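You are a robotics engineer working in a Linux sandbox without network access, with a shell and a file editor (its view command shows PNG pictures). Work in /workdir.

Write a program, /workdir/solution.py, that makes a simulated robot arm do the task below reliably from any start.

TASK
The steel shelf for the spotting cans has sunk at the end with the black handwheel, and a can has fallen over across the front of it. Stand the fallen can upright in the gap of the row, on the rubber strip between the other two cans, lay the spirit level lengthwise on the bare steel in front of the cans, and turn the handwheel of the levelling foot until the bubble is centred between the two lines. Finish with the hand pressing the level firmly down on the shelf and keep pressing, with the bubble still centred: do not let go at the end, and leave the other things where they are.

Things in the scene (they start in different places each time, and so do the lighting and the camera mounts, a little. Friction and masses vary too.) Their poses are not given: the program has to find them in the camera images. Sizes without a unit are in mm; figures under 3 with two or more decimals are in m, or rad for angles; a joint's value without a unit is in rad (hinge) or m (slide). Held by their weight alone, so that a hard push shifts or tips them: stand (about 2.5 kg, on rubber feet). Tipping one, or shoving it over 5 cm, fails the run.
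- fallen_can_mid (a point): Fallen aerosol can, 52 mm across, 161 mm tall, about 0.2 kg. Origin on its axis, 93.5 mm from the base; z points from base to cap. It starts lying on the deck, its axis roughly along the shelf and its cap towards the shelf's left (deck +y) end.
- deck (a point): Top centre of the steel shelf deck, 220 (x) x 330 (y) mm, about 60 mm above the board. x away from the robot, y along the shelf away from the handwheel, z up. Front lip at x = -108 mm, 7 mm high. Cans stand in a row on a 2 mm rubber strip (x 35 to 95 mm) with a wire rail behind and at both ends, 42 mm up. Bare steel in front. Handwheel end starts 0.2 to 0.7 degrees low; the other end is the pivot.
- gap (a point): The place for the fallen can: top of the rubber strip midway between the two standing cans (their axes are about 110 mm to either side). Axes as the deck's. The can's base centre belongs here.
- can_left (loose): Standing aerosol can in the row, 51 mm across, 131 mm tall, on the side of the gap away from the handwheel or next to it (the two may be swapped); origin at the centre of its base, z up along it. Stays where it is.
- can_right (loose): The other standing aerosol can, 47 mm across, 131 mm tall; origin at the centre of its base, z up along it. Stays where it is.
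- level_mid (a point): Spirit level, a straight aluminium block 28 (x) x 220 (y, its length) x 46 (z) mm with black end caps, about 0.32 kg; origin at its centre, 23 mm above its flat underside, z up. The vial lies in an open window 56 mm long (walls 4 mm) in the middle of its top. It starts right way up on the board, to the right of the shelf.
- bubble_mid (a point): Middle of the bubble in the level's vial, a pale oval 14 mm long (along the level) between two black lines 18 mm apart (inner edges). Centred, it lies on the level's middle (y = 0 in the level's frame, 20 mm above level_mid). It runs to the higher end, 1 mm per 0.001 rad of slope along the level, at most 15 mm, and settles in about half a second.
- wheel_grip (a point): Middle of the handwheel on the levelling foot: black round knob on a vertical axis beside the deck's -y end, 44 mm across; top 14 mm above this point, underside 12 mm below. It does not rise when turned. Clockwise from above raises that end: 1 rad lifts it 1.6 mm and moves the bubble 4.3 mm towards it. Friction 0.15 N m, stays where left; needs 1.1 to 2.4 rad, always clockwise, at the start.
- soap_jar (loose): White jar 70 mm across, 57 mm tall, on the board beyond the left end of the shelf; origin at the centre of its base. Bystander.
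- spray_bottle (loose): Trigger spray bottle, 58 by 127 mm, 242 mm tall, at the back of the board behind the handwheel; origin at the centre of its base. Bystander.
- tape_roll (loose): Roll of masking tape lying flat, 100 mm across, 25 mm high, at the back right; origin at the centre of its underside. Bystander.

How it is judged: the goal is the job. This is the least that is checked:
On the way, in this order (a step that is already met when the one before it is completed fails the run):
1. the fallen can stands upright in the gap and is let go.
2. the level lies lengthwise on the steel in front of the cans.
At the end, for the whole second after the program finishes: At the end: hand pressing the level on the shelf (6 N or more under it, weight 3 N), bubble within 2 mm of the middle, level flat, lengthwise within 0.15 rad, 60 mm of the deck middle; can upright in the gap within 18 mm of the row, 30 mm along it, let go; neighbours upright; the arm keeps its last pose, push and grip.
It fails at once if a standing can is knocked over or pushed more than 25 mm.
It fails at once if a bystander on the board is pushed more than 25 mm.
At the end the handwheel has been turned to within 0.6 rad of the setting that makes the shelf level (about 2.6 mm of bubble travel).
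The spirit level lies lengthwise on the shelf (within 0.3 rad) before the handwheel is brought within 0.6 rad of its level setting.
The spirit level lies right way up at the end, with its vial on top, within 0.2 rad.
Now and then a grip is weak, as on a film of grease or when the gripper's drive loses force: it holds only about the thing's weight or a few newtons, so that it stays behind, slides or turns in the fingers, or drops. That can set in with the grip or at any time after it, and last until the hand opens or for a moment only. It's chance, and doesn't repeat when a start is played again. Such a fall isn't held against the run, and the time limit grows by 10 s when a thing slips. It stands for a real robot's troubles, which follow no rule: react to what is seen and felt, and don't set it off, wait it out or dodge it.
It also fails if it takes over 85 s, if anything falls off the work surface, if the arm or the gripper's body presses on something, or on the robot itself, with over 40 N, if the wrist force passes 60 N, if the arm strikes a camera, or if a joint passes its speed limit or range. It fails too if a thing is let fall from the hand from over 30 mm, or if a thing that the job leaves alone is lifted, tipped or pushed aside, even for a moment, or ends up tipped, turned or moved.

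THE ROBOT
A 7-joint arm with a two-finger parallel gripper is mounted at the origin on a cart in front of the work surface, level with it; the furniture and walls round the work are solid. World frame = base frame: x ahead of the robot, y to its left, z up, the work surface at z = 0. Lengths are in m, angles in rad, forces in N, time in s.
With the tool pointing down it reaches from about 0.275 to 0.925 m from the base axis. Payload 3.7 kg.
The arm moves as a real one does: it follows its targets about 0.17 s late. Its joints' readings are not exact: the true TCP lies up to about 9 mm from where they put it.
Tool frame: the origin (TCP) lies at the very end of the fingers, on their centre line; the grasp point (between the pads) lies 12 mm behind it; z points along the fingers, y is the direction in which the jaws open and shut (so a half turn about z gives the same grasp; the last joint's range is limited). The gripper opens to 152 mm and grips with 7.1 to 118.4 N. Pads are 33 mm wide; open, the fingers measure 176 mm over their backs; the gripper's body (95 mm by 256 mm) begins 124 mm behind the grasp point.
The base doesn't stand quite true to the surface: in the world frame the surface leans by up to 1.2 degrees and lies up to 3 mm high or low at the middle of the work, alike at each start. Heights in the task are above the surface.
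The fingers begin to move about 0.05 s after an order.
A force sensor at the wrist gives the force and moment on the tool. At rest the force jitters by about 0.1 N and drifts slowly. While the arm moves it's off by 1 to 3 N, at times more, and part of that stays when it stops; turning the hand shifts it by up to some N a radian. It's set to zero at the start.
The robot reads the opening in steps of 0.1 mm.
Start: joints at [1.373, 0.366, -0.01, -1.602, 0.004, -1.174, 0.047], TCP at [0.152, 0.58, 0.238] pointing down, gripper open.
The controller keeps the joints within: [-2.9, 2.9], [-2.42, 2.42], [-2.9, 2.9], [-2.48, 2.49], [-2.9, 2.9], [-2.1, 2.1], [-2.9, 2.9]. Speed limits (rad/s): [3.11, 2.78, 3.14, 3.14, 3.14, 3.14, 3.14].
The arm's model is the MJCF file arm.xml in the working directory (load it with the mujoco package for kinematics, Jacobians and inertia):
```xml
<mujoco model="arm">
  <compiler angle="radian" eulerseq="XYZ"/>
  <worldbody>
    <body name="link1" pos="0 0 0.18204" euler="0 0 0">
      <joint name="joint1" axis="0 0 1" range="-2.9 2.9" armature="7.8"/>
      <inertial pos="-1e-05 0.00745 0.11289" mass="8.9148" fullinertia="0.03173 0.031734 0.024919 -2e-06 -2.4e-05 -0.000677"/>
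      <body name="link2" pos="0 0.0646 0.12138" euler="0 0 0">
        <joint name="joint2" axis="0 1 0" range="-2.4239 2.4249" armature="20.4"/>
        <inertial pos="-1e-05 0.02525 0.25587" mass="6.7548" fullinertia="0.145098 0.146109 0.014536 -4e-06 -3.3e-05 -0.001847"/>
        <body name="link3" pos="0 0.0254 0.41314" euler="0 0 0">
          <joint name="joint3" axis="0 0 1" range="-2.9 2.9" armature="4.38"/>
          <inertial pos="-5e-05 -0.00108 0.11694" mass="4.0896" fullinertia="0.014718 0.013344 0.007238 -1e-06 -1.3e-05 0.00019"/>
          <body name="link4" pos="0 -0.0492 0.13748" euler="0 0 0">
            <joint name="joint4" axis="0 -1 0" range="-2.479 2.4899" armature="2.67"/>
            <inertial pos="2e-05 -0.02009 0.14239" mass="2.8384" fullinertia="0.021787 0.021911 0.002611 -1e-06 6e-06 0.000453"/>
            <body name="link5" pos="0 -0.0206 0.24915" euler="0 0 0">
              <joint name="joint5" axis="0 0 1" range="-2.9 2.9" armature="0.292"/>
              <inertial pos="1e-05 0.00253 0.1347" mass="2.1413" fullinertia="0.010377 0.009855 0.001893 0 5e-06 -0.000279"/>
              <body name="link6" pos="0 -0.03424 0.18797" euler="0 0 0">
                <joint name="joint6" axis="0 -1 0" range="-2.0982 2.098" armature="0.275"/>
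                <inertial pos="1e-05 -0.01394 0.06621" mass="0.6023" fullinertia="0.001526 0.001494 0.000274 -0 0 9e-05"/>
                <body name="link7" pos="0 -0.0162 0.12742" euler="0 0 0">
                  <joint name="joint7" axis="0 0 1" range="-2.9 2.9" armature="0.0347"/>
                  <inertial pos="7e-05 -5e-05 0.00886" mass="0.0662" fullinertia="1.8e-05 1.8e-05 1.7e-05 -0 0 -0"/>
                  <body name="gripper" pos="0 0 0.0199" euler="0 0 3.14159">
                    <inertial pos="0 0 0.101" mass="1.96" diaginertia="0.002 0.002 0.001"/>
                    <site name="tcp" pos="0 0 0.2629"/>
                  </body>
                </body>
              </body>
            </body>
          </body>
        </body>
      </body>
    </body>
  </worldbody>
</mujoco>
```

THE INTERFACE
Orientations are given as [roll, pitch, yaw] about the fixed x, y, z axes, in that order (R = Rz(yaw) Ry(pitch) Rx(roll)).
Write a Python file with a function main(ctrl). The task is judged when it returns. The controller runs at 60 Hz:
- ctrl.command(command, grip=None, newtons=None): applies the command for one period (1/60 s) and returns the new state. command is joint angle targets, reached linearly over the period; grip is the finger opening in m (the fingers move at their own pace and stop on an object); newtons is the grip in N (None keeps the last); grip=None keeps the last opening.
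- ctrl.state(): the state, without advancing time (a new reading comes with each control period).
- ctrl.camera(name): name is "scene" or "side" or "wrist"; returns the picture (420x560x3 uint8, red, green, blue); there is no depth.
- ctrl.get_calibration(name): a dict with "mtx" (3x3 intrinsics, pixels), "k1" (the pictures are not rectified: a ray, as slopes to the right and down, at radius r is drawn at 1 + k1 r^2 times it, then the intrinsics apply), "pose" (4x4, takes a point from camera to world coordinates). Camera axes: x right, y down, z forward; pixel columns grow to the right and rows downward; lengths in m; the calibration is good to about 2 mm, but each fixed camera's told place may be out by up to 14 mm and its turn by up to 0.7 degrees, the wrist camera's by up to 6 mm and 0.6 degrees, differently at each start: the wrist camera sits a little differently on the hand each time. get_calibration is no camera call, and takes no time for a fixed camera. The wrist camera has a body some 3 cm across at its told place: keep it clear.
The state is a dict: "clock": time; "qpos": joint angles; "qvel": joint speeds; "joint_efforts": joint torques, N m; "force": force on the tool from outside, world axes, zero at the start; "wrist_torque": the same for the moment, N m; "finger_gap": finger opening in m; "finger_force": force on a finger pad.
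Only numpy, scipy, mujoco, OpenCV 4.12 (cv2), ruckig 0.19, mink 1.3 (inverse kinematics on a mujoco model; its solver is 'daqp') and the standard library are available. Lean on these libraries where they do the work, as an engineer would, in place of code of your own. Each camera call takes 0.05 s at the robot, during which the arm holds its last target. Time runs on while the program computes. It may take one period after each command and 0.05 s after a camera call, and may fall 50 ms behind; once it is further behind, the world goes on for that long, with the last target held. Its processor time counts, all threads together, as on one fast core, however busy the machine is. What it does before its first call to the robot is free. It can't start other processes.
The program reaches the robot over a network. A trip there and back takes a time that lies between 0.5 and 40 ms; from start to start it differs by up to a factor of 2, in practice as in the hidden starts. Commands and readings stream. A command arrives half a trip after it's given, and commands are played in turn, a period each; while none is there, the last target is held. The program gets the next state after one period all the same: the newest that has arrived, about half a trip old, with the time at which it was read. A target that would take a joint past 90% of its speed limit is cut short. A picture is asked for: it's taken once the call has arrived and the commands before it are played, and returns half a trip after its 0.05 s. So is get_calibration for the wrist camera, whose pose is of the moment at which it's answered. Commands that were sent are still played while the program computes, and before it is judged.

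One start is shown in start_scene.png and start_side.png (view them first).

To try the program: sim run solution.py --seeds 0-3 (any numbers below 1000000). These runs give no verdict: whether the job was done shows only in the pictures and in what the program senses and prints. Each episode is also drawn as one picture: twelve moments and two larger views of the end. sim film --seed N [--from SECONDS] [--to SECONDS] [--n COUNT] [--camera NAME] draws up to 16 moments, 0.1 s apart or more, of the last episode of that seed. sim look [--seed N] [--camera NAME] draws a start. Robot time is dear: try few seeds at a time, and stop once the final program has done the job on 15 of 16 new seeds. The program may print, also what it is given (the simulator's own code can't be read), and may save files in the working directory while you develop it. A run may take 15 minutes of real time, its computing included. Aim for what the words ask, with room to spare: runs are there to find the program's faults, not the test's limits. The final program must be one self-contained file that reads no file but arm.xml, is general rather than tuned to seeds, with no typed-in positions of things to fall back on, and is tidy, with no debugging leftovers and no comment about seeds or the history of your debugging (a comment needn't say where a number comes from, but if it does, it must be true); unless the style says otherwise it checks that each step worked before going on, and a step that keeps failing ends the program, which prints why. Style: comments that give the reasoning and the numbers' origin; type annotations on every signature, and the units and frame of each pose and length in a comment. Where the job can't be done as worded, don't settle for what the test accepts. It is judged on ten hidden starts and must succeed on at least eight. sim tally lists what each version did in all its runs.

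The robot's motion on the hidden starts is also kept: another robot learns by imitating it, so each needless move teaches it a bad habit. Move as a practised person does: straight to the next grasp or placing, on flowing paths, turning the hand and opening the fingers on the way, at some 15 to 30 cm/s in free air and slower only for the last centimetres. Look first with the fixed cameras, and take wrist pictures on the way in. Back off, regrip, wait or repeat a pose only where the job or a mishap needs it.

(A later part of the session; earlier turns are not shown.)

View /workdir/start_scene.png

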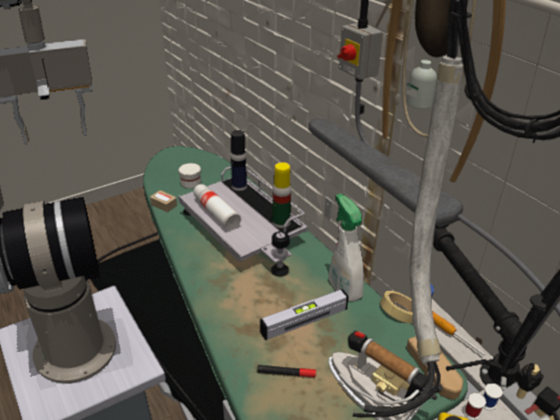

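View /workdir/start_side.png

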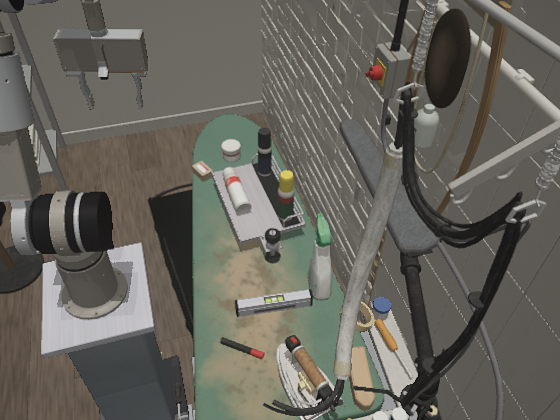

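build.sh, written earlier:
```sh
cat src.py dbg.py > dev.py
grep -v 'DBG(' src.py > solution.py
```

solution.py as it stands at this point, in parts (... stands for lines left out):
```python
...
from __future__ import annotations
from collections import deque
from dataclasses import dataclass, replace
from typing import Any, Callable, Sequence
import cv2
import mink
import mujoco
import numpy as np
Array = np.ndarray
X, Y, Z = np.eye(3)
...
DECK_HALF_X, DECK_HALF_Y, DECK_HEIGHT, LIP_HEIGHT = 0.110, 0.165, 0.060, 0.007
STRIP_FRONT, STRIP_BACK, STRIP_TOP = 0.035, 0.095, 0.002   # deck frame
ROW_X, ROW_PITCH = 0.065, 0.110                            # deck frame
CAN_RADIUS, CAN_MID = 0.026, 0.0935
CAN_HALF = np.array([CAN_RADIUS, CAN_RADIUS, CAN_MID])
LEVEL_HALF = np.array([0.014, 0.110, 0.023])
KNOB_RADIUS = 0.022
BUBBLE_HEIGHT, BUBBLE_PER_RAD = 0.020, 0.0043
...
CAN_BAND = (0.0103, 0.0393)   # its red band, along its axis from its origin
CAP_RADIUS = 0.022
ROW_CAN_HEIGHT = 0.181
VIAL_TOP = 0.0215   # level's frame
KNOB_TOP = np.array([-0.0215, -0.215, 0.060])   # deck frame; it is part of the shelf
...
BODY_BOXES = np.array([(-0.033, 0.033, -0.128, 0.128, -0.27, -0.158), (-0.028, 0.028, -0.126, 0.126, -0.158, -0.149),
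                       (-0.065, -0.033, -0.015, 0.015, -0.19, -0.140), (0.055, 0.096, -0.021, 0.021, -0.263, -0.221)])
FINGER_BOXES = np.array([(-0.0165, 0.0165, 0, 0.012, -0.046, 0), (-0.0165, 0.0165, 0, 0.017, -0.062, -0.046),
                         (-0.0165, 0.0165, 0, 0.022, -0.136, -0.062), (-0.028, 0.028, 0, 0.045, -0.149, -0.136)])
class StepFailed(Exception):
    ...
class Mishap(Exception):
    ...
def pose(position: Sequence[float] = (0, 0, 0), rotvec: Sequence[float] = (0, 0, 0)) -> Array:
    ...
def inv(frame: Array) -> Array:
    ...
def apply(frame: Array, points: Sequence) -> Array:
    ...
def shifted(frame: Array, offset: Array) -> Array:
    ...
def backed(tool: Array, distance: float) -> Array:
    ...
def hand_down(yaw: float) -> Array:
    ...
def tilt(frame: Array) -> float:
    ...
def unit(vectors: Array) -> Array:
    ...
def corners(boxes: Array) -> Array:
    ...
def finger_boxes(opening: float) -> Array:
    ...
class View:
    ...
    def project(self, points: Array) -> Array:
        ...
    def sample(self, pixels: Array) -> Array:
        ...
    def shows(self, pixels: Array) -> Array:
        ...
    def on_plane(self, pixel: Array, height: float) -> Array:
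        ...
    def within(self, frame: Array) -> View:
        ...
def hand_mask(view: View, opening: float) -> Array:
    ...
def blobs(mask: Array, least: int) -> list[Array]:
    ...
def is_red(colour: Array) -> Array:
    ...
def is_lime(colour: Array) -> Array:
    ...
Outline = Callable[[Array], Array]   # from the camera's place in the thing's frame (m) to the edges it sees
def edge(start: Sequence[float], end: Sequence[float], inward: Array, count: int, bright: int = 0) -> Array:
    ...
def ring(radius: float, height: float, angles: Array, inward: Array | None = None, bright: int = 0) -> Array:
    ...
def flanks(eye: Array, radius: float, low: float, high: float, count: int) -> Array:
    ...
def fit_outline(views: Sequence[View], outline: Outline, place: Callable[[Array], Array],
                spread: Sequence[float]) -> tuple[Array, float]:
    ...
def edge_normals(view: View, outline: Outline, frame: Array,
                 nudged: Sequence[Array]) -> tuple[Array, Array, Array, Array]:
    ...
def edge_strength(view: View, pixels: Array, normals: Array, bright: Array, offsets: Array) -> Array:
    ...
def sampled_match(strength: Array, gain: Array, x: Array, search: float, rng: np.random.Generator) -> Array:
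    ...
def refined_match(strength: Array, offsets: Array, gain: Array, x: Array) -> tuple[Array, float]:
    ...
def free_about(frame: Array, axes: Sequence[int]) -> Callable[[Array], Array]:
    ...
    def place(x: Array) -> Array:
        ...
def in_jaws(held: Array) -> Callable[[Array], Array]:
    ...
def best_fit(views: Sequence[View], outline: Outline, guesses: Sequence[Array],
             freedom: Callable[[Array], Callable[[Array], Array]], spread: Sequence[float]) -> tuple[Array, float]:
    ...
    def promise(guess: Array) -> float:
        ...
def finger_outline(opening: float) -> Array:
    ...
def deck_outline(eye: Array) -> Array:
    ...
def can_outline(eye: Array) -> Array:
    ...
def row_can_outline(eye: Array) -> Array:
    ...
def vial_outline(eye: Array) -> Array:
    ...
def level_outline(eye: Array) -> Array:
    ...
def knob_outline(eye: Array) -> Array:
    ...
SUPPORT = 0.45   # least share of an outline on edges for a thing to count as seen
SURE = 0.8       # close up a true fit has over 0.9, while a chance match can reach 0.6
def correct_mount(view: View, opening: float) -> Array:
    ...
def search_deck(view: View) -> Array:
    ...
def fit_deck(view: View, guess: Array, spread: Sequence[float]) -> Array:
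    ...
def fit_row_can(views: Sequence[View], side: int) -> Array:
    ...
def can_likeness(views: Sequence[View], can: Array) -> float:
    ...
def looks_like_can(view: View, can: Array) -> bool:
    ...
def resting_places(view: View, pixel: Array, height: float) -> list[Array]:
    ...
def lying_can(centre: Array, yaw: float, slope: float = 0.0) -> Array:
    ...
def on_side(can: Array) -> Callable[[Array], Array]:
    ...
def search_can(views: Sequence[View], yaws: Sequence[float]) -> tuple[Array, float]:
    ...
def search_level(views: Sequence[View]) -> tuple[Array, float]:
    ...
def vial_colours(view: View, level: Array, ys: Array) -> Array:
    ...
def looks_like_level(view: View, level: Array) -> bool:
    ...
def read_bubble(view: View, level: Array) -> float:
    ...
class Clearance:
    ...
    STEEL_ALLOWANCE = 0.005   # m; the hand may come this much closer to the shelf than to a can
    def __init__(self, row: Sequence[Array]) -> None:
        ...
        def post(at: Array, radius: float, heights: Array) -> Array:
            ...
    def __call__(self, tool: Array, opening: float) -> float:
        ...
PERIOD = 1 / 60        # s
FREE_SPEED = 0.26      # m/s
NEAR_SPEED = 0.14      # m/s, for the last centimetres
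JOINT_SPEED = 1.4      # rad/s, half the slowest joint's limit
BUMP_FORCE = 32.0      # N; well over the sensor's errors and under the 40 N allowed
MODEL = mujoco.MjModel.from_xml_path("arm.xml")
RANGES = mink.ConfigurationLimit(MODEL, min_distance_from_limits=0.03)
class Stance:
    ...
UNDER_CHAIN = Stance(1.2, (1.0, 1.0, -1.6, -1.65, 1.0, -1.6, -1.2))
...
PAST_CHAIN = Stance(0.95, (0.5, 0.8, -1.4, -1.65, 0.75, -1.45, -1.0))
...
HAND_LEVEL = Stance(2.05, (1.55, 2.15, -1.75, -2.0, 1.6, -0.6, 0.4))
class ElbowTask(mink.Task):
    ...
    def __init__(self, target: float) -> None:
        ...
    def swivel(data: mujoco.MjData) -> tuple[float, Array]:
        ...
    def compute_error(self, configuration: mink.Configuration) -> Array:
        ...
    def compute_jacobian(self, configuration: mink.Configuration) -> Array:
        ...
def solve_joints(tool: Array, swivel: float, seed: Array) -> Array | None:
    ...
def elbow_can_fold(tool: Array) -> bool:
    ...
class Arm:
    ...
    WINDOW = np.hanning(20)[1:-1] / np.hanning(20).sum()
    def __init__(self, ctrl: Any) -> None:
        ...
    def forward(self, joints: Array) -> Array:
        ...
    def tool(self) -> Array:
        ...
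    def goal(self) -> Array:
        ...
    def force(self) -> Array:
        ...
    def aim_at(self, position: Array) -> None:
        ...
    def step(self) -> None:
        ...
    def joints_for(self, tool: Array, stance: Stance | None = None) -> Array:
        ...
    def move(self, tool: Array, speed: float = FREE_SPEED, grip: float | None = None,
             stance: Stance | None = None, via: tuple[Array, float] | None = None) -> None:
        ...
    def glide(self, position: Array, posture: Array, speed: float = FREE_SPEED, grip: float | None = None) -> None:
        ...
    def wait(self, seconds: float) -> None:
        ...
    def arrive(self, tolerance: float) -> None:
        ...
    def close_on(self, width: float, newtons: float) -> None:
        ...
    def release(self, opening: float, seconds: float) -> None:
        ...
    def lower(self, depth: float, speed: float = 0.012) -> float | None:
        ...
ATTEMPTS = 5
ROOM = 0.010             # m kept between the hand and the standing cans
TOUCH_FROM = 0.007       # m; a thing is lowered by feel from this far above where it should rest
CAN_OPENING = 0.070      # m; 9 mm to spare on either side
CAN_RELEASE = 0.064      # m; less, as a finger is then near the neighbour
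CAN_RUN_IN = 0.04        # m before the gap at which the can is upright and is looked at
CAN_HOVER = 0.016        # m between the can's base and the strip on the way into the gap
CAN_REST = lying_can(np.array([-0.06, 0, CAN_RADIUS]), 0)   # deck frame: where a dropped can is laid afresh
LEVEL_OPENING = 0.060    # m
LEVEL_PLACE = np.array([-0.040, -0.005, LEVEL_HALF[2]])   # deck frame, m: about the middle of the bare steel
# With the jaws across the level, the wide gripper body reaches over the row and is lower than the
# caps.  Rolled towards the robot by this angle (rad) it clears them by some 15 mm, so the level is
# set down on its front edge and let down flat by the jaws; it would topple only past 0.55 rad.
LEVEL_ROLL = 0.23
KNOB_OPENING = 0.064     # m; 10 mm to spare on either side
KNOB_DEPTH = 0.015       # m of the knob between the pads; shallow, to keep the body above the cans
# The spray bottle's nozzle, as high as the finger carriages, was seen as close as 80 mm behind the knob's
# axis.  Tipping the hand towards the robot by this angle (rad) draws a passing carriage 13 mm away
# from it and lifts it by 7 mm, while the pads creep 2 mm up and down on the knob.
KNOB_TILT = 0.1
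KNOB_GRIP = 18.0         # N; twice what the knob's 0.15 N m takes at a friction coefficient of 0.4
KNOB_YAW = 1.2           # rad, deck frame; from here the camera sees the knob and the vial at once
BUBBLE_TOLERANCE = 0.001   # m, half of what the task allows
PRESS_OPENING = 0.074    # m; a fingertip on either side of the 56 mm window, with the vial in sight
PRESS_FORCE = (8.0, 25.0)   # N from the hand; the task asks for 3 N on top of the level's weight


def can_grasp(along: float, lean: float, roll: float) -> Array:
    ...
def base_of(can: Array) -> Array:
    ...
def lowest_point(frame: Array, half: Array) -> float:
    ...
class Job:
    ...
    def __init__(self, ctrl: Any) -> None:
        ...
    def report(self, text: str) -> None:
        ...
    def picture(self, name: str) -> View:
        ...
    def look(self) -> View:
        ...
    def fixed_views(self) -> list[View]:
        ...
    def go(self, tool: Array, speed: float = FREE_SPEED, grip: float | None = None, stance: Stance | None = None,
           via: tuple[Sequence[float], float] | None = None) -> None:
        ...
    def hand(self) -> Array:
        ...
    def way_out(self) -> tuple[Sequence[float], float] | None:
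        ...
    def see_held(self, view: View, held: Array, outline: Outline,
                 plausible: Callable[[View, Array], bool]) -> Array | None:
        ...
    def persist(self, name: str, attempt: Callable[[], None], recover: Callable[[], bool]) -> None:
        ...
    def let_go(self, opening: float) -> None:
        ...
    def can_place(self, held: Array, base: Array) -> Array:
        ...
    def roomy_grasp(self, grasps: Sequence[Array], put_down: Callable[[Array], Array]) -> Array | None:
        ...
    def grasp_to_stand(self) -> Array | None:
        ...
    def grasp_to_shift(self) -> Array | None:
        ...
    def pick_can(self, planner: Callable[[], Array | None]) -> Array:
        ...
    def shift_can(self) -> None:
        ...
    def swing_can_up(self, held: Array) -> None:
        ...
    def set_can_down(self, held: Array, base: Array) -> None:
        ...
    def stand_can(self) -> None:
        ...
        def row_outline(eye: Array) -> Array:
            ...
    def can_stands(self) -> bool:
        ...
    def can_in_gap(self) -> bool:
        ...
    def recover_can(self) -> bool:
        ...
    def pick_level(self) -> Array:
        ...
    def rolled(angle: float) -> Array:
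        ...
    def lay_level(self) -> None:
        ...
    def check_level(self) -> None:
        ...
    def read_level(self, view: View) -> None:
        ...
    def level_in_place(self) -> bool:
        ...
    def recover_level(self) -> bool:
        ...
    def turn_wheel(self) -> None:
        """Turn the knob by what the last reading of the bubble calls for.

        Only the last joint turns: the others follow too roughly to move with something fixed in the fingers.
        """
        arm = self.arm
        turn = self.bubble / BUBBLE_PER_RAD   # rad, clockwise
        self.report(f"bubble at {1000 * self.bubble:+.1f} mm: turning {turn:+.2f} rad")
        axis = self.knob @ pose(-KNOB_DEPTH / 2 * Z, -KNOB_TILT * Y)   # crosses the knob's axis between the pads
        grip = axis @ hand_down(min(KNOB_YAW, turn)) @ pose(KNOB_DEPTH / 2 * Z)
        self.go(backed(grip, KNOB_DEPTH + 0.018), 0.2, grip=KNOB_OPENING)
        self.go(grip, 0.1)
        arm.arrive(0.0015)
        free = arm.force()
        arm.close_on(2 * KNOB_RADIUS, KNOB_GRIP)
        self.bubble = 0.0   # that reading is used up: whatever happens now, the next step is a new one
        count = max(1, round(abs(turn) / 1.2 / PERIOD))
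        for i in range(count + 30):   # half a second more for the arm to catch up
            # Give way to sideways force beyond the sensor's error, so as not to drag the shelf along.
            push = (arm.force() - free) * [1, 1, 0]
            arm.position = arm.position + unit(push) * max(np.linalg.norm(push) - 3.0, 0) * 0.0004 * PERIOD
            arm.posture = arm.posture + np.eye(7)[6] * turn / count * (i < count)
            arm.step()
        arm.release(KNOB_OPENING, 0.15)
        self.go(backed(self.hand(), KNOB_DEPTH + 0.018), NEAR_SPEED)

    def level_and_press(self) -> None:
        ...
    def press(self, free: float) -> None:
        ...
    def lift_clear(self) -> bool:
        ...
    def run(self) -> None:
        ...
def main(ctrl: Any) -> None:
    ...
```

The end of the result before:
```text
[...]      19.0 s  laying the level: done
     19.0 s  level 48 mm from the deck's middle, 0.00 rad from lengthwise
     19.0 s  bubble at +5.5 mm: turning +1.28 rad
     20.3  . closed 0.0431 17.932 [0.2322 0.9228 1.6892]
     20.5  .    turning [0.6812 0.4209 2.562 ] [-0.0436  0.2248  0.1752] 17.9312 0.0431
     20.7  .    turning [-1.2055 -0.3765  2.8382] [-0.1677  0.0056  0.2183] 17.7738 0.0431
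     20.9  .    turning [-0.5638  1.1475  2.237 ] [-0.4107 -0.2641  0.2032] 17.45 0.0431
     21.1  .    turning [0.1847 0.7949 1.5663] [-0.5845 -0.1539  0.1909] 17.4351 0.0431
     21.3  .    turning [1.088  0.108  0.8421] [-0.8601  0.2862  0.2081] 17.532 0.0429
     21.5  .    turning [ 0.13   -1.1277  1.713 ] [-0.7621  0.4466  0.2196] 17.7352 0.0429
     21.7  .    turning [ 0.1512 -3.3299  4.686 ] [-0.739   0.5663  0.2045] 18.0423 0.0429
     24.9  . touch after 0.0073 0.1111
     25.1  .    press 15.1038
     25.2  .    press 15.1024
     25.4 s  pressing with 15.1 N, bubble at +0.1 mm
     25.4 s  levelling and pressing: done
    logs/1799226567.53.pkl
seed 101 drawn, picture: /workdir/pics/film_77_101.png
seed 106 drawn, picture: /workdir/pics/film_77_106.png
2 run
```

```bash
cd /workdir && cat > ed15.py <<'E'
exec(open('ed1.py').read().split("rep('''")[0])
rep("carriage 13 mm away\n# from it and lifts it by 7 mm,","carriage 11 mm away\n# from it and lifts it by 6 mm,")
rep("KNOB_TILT = 0.1\n","KNOB_TILT = 0.08\n")
rep("KNOB_GRIP = 18.0         # N; twice what the knob's 0.15 N m takes at a friction coefficient of 0.4","KNOB_GRIP = 11.0         # N; light, to let them creep; enough for 0.15 N m at a friction coefficient of 0.31")
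rep('''            # Give way to sideways force beyond the sensor's error, so as not to drag the shelf along.
            push = (arm.force() - free) * [1, 1, 0]
''','''            # Give way to force beyond the sensor's error, so as not to drag the shelf along.
            push = arm.force() - free
''')
open('src.py','w').write(s)
E
python ed15.py; sh build.sh; sim run dev.py --seeds 13,101 | grep -e seed -e peaks -e turning -e press -e Stop; sim tally | tail -5; sim film --seed 13 --from 20.4 --to 23.6 --n 8 --camera side
```

```text
seed 13: ran (27.9 s, 0.25 s of it while the program computed)
  peaks (forces smoothed over 0.04 s; joint_speed as a share of its limit): {'wrist_N': 13.27, 'joint_speed': 0.65}
     19.3 s  bubble at +10.4 mm: turning +2.41 rad
     20.7  .    turning [-3.1158  1.754   5.4687] [-0.1642  0.3505  0.1867] 11.0392 0.0434
     20.9  .    turning [-2.6719  1.9335  5.2439] [-0.3518  0.1687  0.1787] 10.8956 0.0434
     21.1  .    turning [-1.541   0.6048  2.0684] [-0.5668  0.1267  0.1767] 10.7234 0.0432
     21.3  .    turning [-0.1199  0.5457  0.1026] [-0.7378  0.3717  0.1599] 10.7533 0.0432
     21.5  .    turning [-0.4131  0.2249  1.4004] [-0.7439  0.1414  0.1709] 10.8446 0.0432
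     21.7  .    turning [-0.4911  0.2721  1.1752] [-0.6557  0.4203  0.1462] 11.0147 0.0432
     21.9  .    turning [ 0.1604 -0.0605  2.4023] [-0.8851  0.6767  0.1485] 11.1841 0.0432
     22.1  .    turning [ 0.4459 -0.7133  4.6439] [-0.667   1.0928  0.1707] 11.2753 0.0432
     22.3  .    turning [-0.8384 -1.55    5.9898] [-0.8542  1.1192  0.1257] 11.4115 0.0434
     22.5  .    turning [-2.2501 -3.041   8.3311] [-0.8397  1.2084  0.1272] 11.5216 0.0434
     22.7  .    turning [-3.748 -4.514 10.25 ] [-0.635   1.4255  0.1226] 11.634 0.0434
     22.9  .    turning [-4.479  -4.7882  8.8113] [-0.4525  1.445   0.1126] 11.5709 0.0434
     26.2  .    press 12.927
     26.4  .    press 12.9943
     26.5 s  pressing with 13.0 N, bubble at -0.1 mm
     26.5 s  levelling and pressing: done
seed 101: ran (31.96 s, 0.19 s of it while the program computed)
  peaks (forces smoothed over 0.04 s; joint_speed as a share of its limit): {'wrist_N': 15.98, 'joint_speed': 0.57}
     23.6 s  bubble at +9.0 mm: turning +2.09 rad
     25.0  .    turning [-1.6865  3.2998  5.619 ] [-0.0665  0.2228  0.1141] 11.0276 0.0434
     25.2  .    turning [-0.6221  2.364   5.398 ] [-0.0183  0.0924  0.1875] 10.908 0.0434
     25.4  .    turning [-0.6936 -0.5105  3.8424] [-0.0131  0.2519  0.2073] 10.7636 0.0434
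     25.6  .    turning [-0.2647 -0.1131  1.774 ] [-0.3769  0.1962  0.1888] 10.7404 0.0432
     25.8  .    turning [0.1301 0.0795 1.938 ] [-0.4377  0.3608  0.1995] 10.8404 0.0432
     26.0  .    turning [ 1.1992 -1.0928  1.727 ] [-0.5704  0.5751  0.2075] 10.9684 0.0432
     26.2  .    turning [ 0.4057 -1.651   2.9695] [-0.5473  0.6132  0.2013] 11.1449 0.0432
     26.4  .    turning [-0.118  -2.1134  6.2318] [-0.6565  0.8398  0.2156] 11.2715 0.0432
     26.6  .    turning [-1.726  -5.0375  8.5533] [-0.298   0.9266  0.2826] 11.4223 0.0432
     26.8  .    turning [-3.5428 -7.6677 12.1689] [-0.3226  1.0348  0.2858] 11.5673 0.0432
     27.0  .    turning [-3.7022 -8.5749 10.1898] [-0.208   1.2288  0.3157] 11.5294 0.0432
     30.4  .    press 15.3936
     30.5  .    press 15.3524
     30.7 s  pressing with 15.4 N, bubble at +0.6 mm
     30.7 s  levelling and pressing: done
seed 13 drawn, picture: /workdir/pics/film_79_13.png
seed 101 drawn, picture: /workdir/pics/film_79_101.png
version 28, dev.py: 1 runs, on seeds 101; peak wrist force 53 N, highest fall 0 mm, largest shift of a thing to be left alone 1 mm
version 29, dev.py: 2 runs, on seeds 101,106; peak wrist force 46 N, highest fall 0 mm, largest shift of a thing to be left alone 3 mm
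version 30, dev.py: 2 runs, on seeds 101,106; peak wrist force 19 N, highest fall 0 mm, largest shift of a thing to be left alone 3 mm
version 31, dev.py: 2 runs, on seeds 13,101; peak wrist force 16 N, highest fall 0 mm, largest shift of a thing to be left alone 3 mm
The program as it stands hasn't run.
picture: /workdir/pics/part_7_13.png
```

```bash
cd /workdir && f=$(ls -t logs/*|head -2); for x in $f; do python -c "
import pickle,sys;P,L=pickle.load(open('$x','rb'));print('$x',L[-1][2]['clock'],[(n,round(s['clock'],1)) for n,i,s in P])"; done
```

View /workdir/pics/part_7_13.png

View /workdir/pics/film_79_101.png

```text
logs/1799226646.38.pkl 30.6 [('wrist', 0.1), ('side', 0.1), ('scene', 0.2), ('wrist', 3.2), ('wrist', 6.5), ('wrist', 8.0), ('wrist', 8.3), ('wrist', 11.2), ('wrist', 14.1), ('side', 14.2), ('scene', 14.2), ('wrist', 15.2), ('wrist', 19.1), ('wrist', 23.6), ('wrist', 29.0), ('wrist', 30.7)]
logs/1799226632.33.pkl 26.4833 [('wrist', 0.1), ('side', 0.1), ('scene', 0.2), ('wrist', 2.9), ('wrist', 6.0), ('wrist', 7.4), ('wrist', 7.7), ('wrist', 10.8), ('wrist', 14.8), ('wrist', 19.3), ('wrist', 24.9), ('wrist', 26.5)]
```

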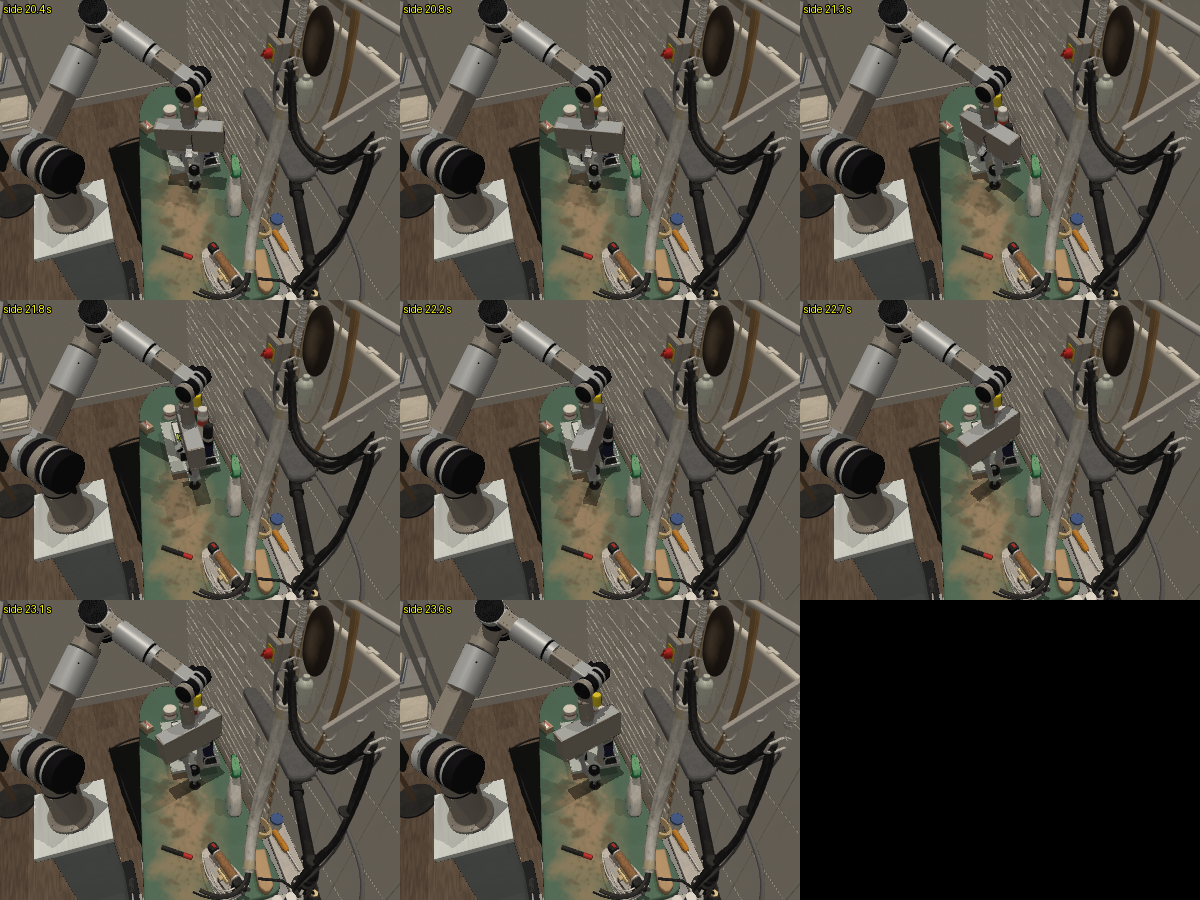

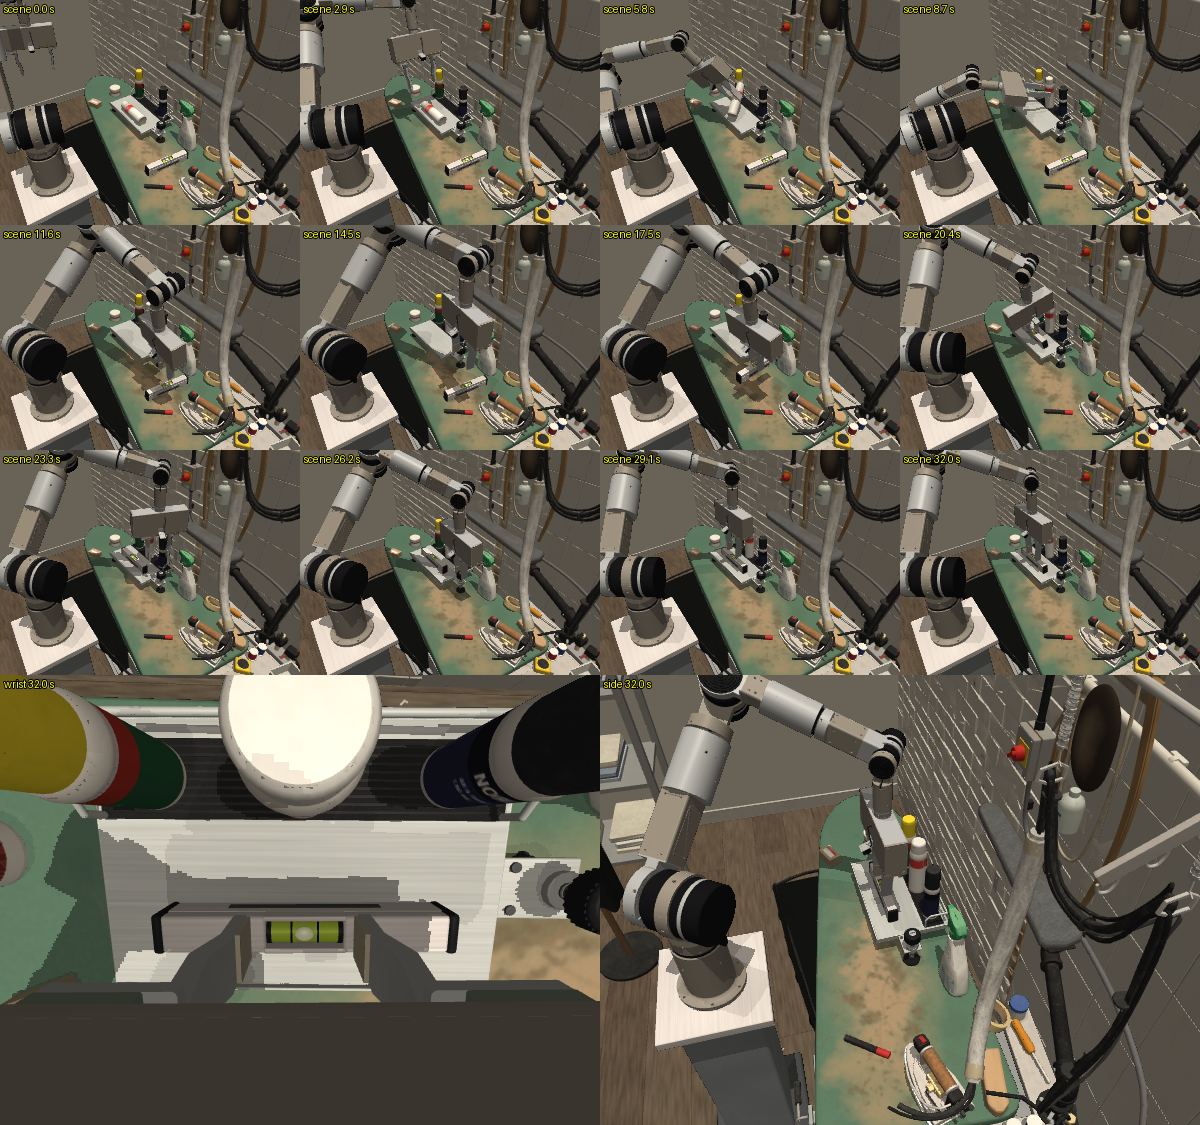

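```bash
cd /workdir && python -m pyflakes solution.py; awk 'length>121{print FILENAME": "FNR": "length}' solution.py; grep -n -i -e seed -e DBG solution.py; sed -n '/^KNOB_OPENING/,/^PRESS_FORCE/p' solution.py; md5sum solution.py; sim run solution.py --seeds 300-307 | grep -v ': done'
```

```text
663:def solve_joints(tool: Array, swivel: float, seed: Array) -> Array | None:
664:    """Joint angles (rad) near `seed` for a tool pose and an elbow swivel (rad); None if out of reach."""
665:    configuration = mink.Configuration(MODEL, seed)
760:        seed = self.posture if stance is None else np.array(stance.joints)
763:        for last in (seed[6], -2.0 * np.sign(seed[6])):
764:            joints = solve_joints(tool, self.stance.swivel, np.append(seed[:6], last))
KNOB_OPENING = 0.064     # m; 10 mm to spare on either side
KNOB_DEPTH = 0.015       # m of the knob between the pads; shallow, to keep the body above the cans
# The spray bottle's nozzle, as high as the finger carriages, was seen as close as 80 mm behind the knob's
# axis.  Tipping the hand towards the robot by this angle (rad) draws a passing carriage 11 mm away
# from it and lifts it by 6 mm, while the pads creep 2 mm up and down on the knob.
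KNOB_TILT = 0.08
KNOB_GRIP = 11.0         # N; light, to let them creep; enough for 0.15 N m at a friction coefficient of 0.31
KNOB_YAW = 1.2           # rad, deck frame; from here the camera sees the knob and the vial at once
BUBBLE_TOLERANCE = 0.001   # m, half of what the task allows
PRESS_OPENING = 0.074    # m; a fingertip on either side of the 56 mm window, with the vial in sight
PRESS_FORCE = (8.0, 25.0)   # N from the hand; the task asks for 3 N on top of the level's weight
619cfc17cf0d33df71ebd5de90162c30  solution.py
seed 300: ran (27.02 s, 0.21 s of it while the program computed)
  peaks (forces smoothed over 0.04 s; joint_speed as a share of its limit): {'wrist_N': 16.14, 'joint_speed': 0.68}
  printed:
      8.7 s  can +2 mm across and -2 mm along the row from the middle of the gap
     19.3 s  level 46 mm from the deck's middle, 0.00 rad from lengthwise
     19.3 s  bubble at +6.5 mm: turning +1.51 rad
     25.7 s  pressing with 15.6 N, bubble at -0.1 mm
seed 301: ran (27.12 s, 0.2 s of it while the program computed)
  peaks (forces smoothed over 0.04 s; joint_speed as a share of its limit): {'wrist_N': 14.86, 'joint_speed': 0.51}
  printed:
      8.8 s  can +0 mm across and -4 mm along the row from the middle of the gap
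     19.3 s  level 47 mm from the deck's middle, 0.00 rad from lengthwise
     19.3 s  bubble at +6.3 mm: turning +1.45 rad
     25.8 s  pressing with 14.4 N, bubble at -0.4 mm
seed 302: ran (28.01 s, 0.2 s of it while the program computed)
  peaks (forces smoothed over 0.04 s; joint_speed as a share of its limit): {'wrist_N': 15.33, 'joint_speed': 0.61}
  printed:
      8.5 s  can +2 mm across and -3 mm along the row from the middle of the gap
     19.6 s  level 48 mm from the deck's middle, 0.01 rad from lengthwise
     19.6 s  bubble at +9.9 mm: turning +2.30 rad
     26.7 s  pressing with 14.9 N, bubble at +0.1 mm
seed 303: ran (27.07 s, 0.19 s of it while the program computed)
  peaks (forces smoothed over 0.04 s; joint_speed as a share of its limit): {'wrist_N': 13.28, 'joint_speed': 0.52}
  printed:
      8.7 s  can +0 mm across and -3 mm along the row from the middle of the gap
     19.3 s  level 47 mm from the deck's middle, 0.00 rad from lengthwise
     19.3 s  bubble at +6.5 mm: turning +1.51 rad
     25.8 s  pressing with 13.0 N, bubble at +0.0 mm
seed 304: ran (32.02 s, 0.19 s of it while the program computed)
  peaks (forces smoothed over 0.04 s; joint_speed as a share of its limit): {'wrist_N': 23.96, 'joint_speed': 0.62}
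  printed:
      8.5 s  can +2 mm across and -5 mm along the row from the middle of the gap
     12.8 s  laying the level: it slid out of the fingers
     23.5 s  level 47 mm from the deck's middle, 0.00 rad from lengthwise
     23.5 s  bubble at +9.6 mm: turning +2.24 rad
     30.7 s  pressing with 13.5 N, bubble at +0.0 mm
seed 305: ran (27.81 s, 0.14 s of it while the program computed)
  peaks (forces smoothed over 0.04 s; joint_speed as a share of its limit): {'wrist_N': 15.44, 'joint_speed': 0.6}
  printed:
      8.3 s  can +2 mm across and -4 mm along the row from the middle of the gap
     19.2 s  level 48 mm from the deck's middle, 0.01 rad from lengthwise
     19.2 s  bubble at +10.5 mm: turning +2.44 rad
     26.5 s  pressing with 15.1 N, bubble at +0.0 mm
seed 306: ran (27.22 s, 0.17 s of it while the program computed)
  peaks (forces smoothed over 0.04 s; joint_speed as a share of its limit): {'wrist_N': 16.09, 'joint_speed': 0.48}
  printed:
      8.9 s  can +1 mm across and -2 mm along the row from the middle of the gap
     19.6 s  level 47 mm from the deck's middle, 0.00 rad from lengthwise
     19.6 s  bubble at +5.5 mm: turning +1.28 rad
     25.9 s  pressing with 15.7 N, bubble at -0.1 mm
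seed 307: ran (27.79 s, 0.16 s of it while the program computed)
  peaks (forces smoothed over 0.04 s; joint_speed as a share of its limit): {'wrist_N': 17.12, 'joint_speed': 0.56}
  printed:
      8.6 s  can +1 mm across and -4 mm along the row from the middle of the gap
     19.3 s  level 47 mm from the deck's middle, 0.00 rad from lengthwise
     19.3 s  bubble at +9.5 mm: turning +2.21 rad
     26.5 s  pressing with 11.7 N, bubble at +0.5 mm
seed 300 drawn, picture: /workdir/pics/film_87_300.png
seed 301 drawn, picture: /workdir/pics/film_87_301.png
seed 302 drawn, picture: /workdir/pics/film_87_302.png
seed 303 drawn, picture: /workdir/pics/film_87_303.png
seed 304 drawn, picture: /workdir/pics/film_87_304.png
seed 305 drawn, picture: /workdir/pics/film_87_305.png
seed 306 drawn, picture: /workdir/pics/film_87_306.png
seed 307 drawn, picture: /workdir/pics/film_87_307.png
8 run
```

```bash
cd /workdir && sim run solution.py --seeds 308-315 | grep -v -e ': done' -e drawn; sim tally | tail -3; python - <<'E'
import glob,cv2,numpy as np
t=[]
for s in range(300,316):
    import os
    a=cv2.imread(max(glob.glob(f'/workdir/pics/film_*_{s}.png'),key=os.path.getmtime))[675:]
    a=np.hstack([a[:330,80:520],a[120:450,760:1040]]);a=cv2.resize(a,None,fx=.66,fy=.66,interpolation=cv2.INTER_AREA);cv2.putText(a,str(s),(4,16),0,.55,(0,255,255),2);t.append(a)
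cv2.imwrite('/workdir/a.png',np.vstack([np.hstack(t[i:i+4]) for i in range(0,16,4)]))
E
```

View /workdir/a.png

```text
seed 308: ran (27.8 s, 0.21 s of it while the program computed)
  peaks (forces smoothed over 0.04 s; joint_speed as a share of its limit): {'wrist_N': 22.83, 'joint_speed': 0.6}
  printed:
      8.7 s  can +2 mm across and -4 mm along the row from the middle of the gap
     19.3 s  level 47 mm from the deck's middle, 0.01 rad from lengthwise
     19.3 s  bubble at +9.6 mm: turning +2.24 rad
     26.5 s  pressing with 14.3 N, bubble at +0.1 mm
seed 309: ran (27.57 s, 0.2 s of it while the program computed)
  peaks (forces smoothed over 0.04 s; joint_speed as a share of its limit): {'wrist_N': 18.23, 'joint_speed': 0.5}
  printed:
      8.9 s  can +1 mm across and -4 mm along the row from the middle of the gap
     19.3 s  level 47 mm from the deck's middle, 0.00 rad from lengthwise
     19.3 s  bubble at +9.5 mm: turning +2.21 rad
     26.3 s  pressing with 14.0 N, bubble at +0.4 mm
seed 310: ran (27.82 s, 0.18 s of it while the program computed)
  peaks (forces smoothed over 0.04 s; joint_speed as a share of its limit): {'wrist_N': 17.15, 'joint_speed': 0.6}
  printed:
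      8.3 s  can +0 mm across and -4 mm along the row from the middle of the gap
     19.4 s  level 47 mm from the deck's middle, 0.00 rad from lengthwise
     19.4 s  bubble at +9.1 mm: turning +2.12 rad
     26.5 s  pressing with 12.8 N, bubble at +0.4 mm
seed 311: ran (27.9 s, 0.21 s of it while the program computed)
  peaks (forces smoothed over 0.04 s; joint_speed as a share of its limit): {'wrist_N': 15.33, 'joint_speed': 0.49}
  printed:
      8.6 s  can -0 mm across and -4 mm along the row from the middle of the gap
     19.3 s  level 47 mm from the deck's middle, 0.00 rad from lengthwise
     19.3 s  bubble at +10.1 mm: turning +2.35 rad
     26.6 s  pressing with 13.8 N, bubble at +0.4 mm
seed 312: ran (27.01 s, 0.16 s of it while the program computed)
  peaks (forces smoothed over 0.04 s; joint_speed as a share of its limit): {'wrist_N': 16.34, 'joint_speed': 0.52}
  printed:
      8.4 s  can +4 mm across and -3 mm along the row from the middle of the gap
     19.1 s  level 47 mm from the deck's middle, 0.01 rad from lengthwise
     19.1 s  bubble at +8.0 mm: turning +1.86 rad
     25.7 s  pressing with 15.7 N, bubble at -0.2 mm
seed 313: ran (31.47 s, 0.31 s of it while the program computed)
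  peaks (forces smoothed over 0.04 s; joint_speed as a share of its limit): {'wrist_N': 19.2, 'joint_speed': 0.62}
  printed:
      8.8 s  can +1 mm across and -4 mm along the row from the middle of the gap
     12.9 s  laying the level: it slid out of the fingers
     23.5 s  level 47 mm from the deck's middle, 0.01 rad from lengthwise
     23.5 s  bubble at +7.3 mm: turning +1.69 rad
     30.2 s  pressing with 14.1 N, bubble at +0.1 mm
seed 314: ran (27.98 s, 0.28 s of it while the program computed)
  peaks (forces smoothed over 0.04 s; joint_speed as a share of its limit): {'wrist_N': 20.5, 'joint_speed': 0.69}
  printed:
      8.7 s  can +0 mm across and -4 mm along the row from the middle of the gap
     19.3 s  level 47 mm from the deck's middle, 0.01 rad from lengthwise
     19.3 s  bubble at +10.1 mm: turning +2.35 rad
     26.7 s  pressing with 12.7 N, bubble at +0.0 mm
seed 315: ran (26.98 s, 0.17 s of it while the program computed)
  peaks (forces smoothed over 0.04 s; joint_speed as a share of its limit): {'wrist_N': 16.68, 'joint_speed': 0.63}
  printed:
      8.7 s  can +1 mm across and -4 mm along the row from the middle of the gap
     19.4 s  level 48 mm from the deck's middle, 0.00 rad from lengthwise
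     19.4 s  bubble at +5.4 mm: turning +1.25 rad
     25.7 s  pressing with 15.9 N, bubble at +0.1 mm
8 run
version 30, dev.py: 2 runs, on seeds 101,106; peak wrist force 19 N, highest fall 0 mm, largest shift of a thing to be left alone 3 mm
version 31, dev.py: 2 runs, on seeds 13,101; peak wrist force 16 N, highest fall 0 mm, largest shift of a thing to be left alone 3 mm
version 32, solution.py as it stands: 16 runs, on seeds 300-315; peak wrist force 24 N, highest fall 0 mm, largest shift of a thing to be left alone 3 mm
```

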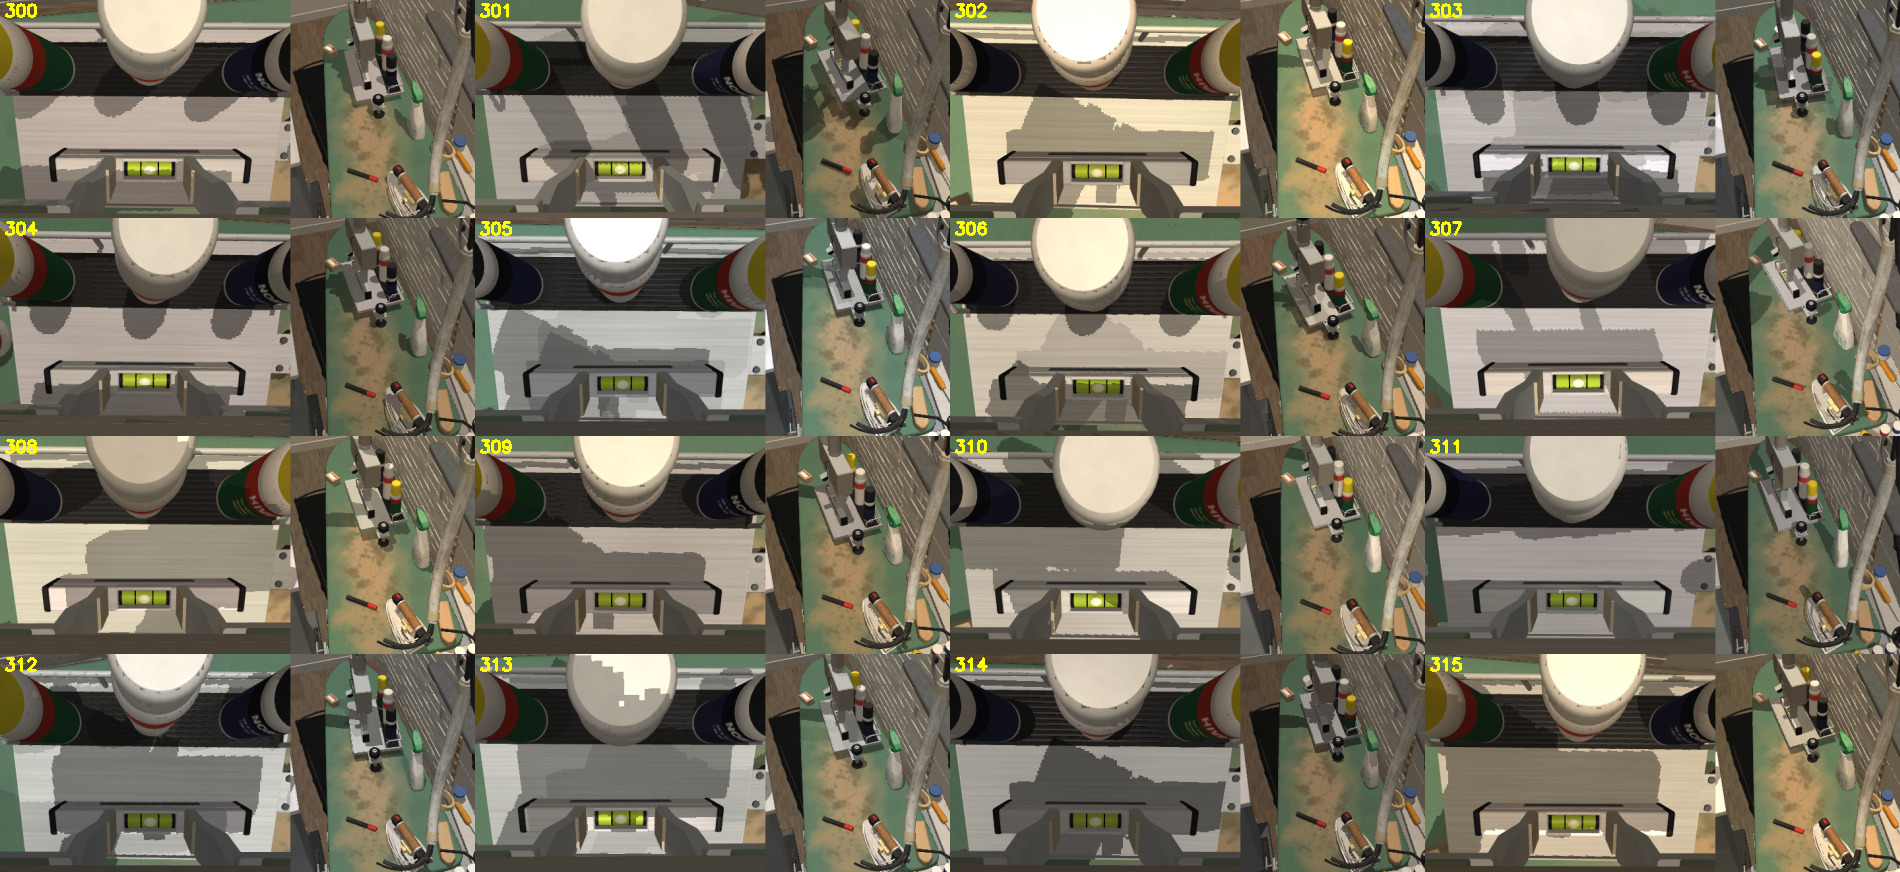

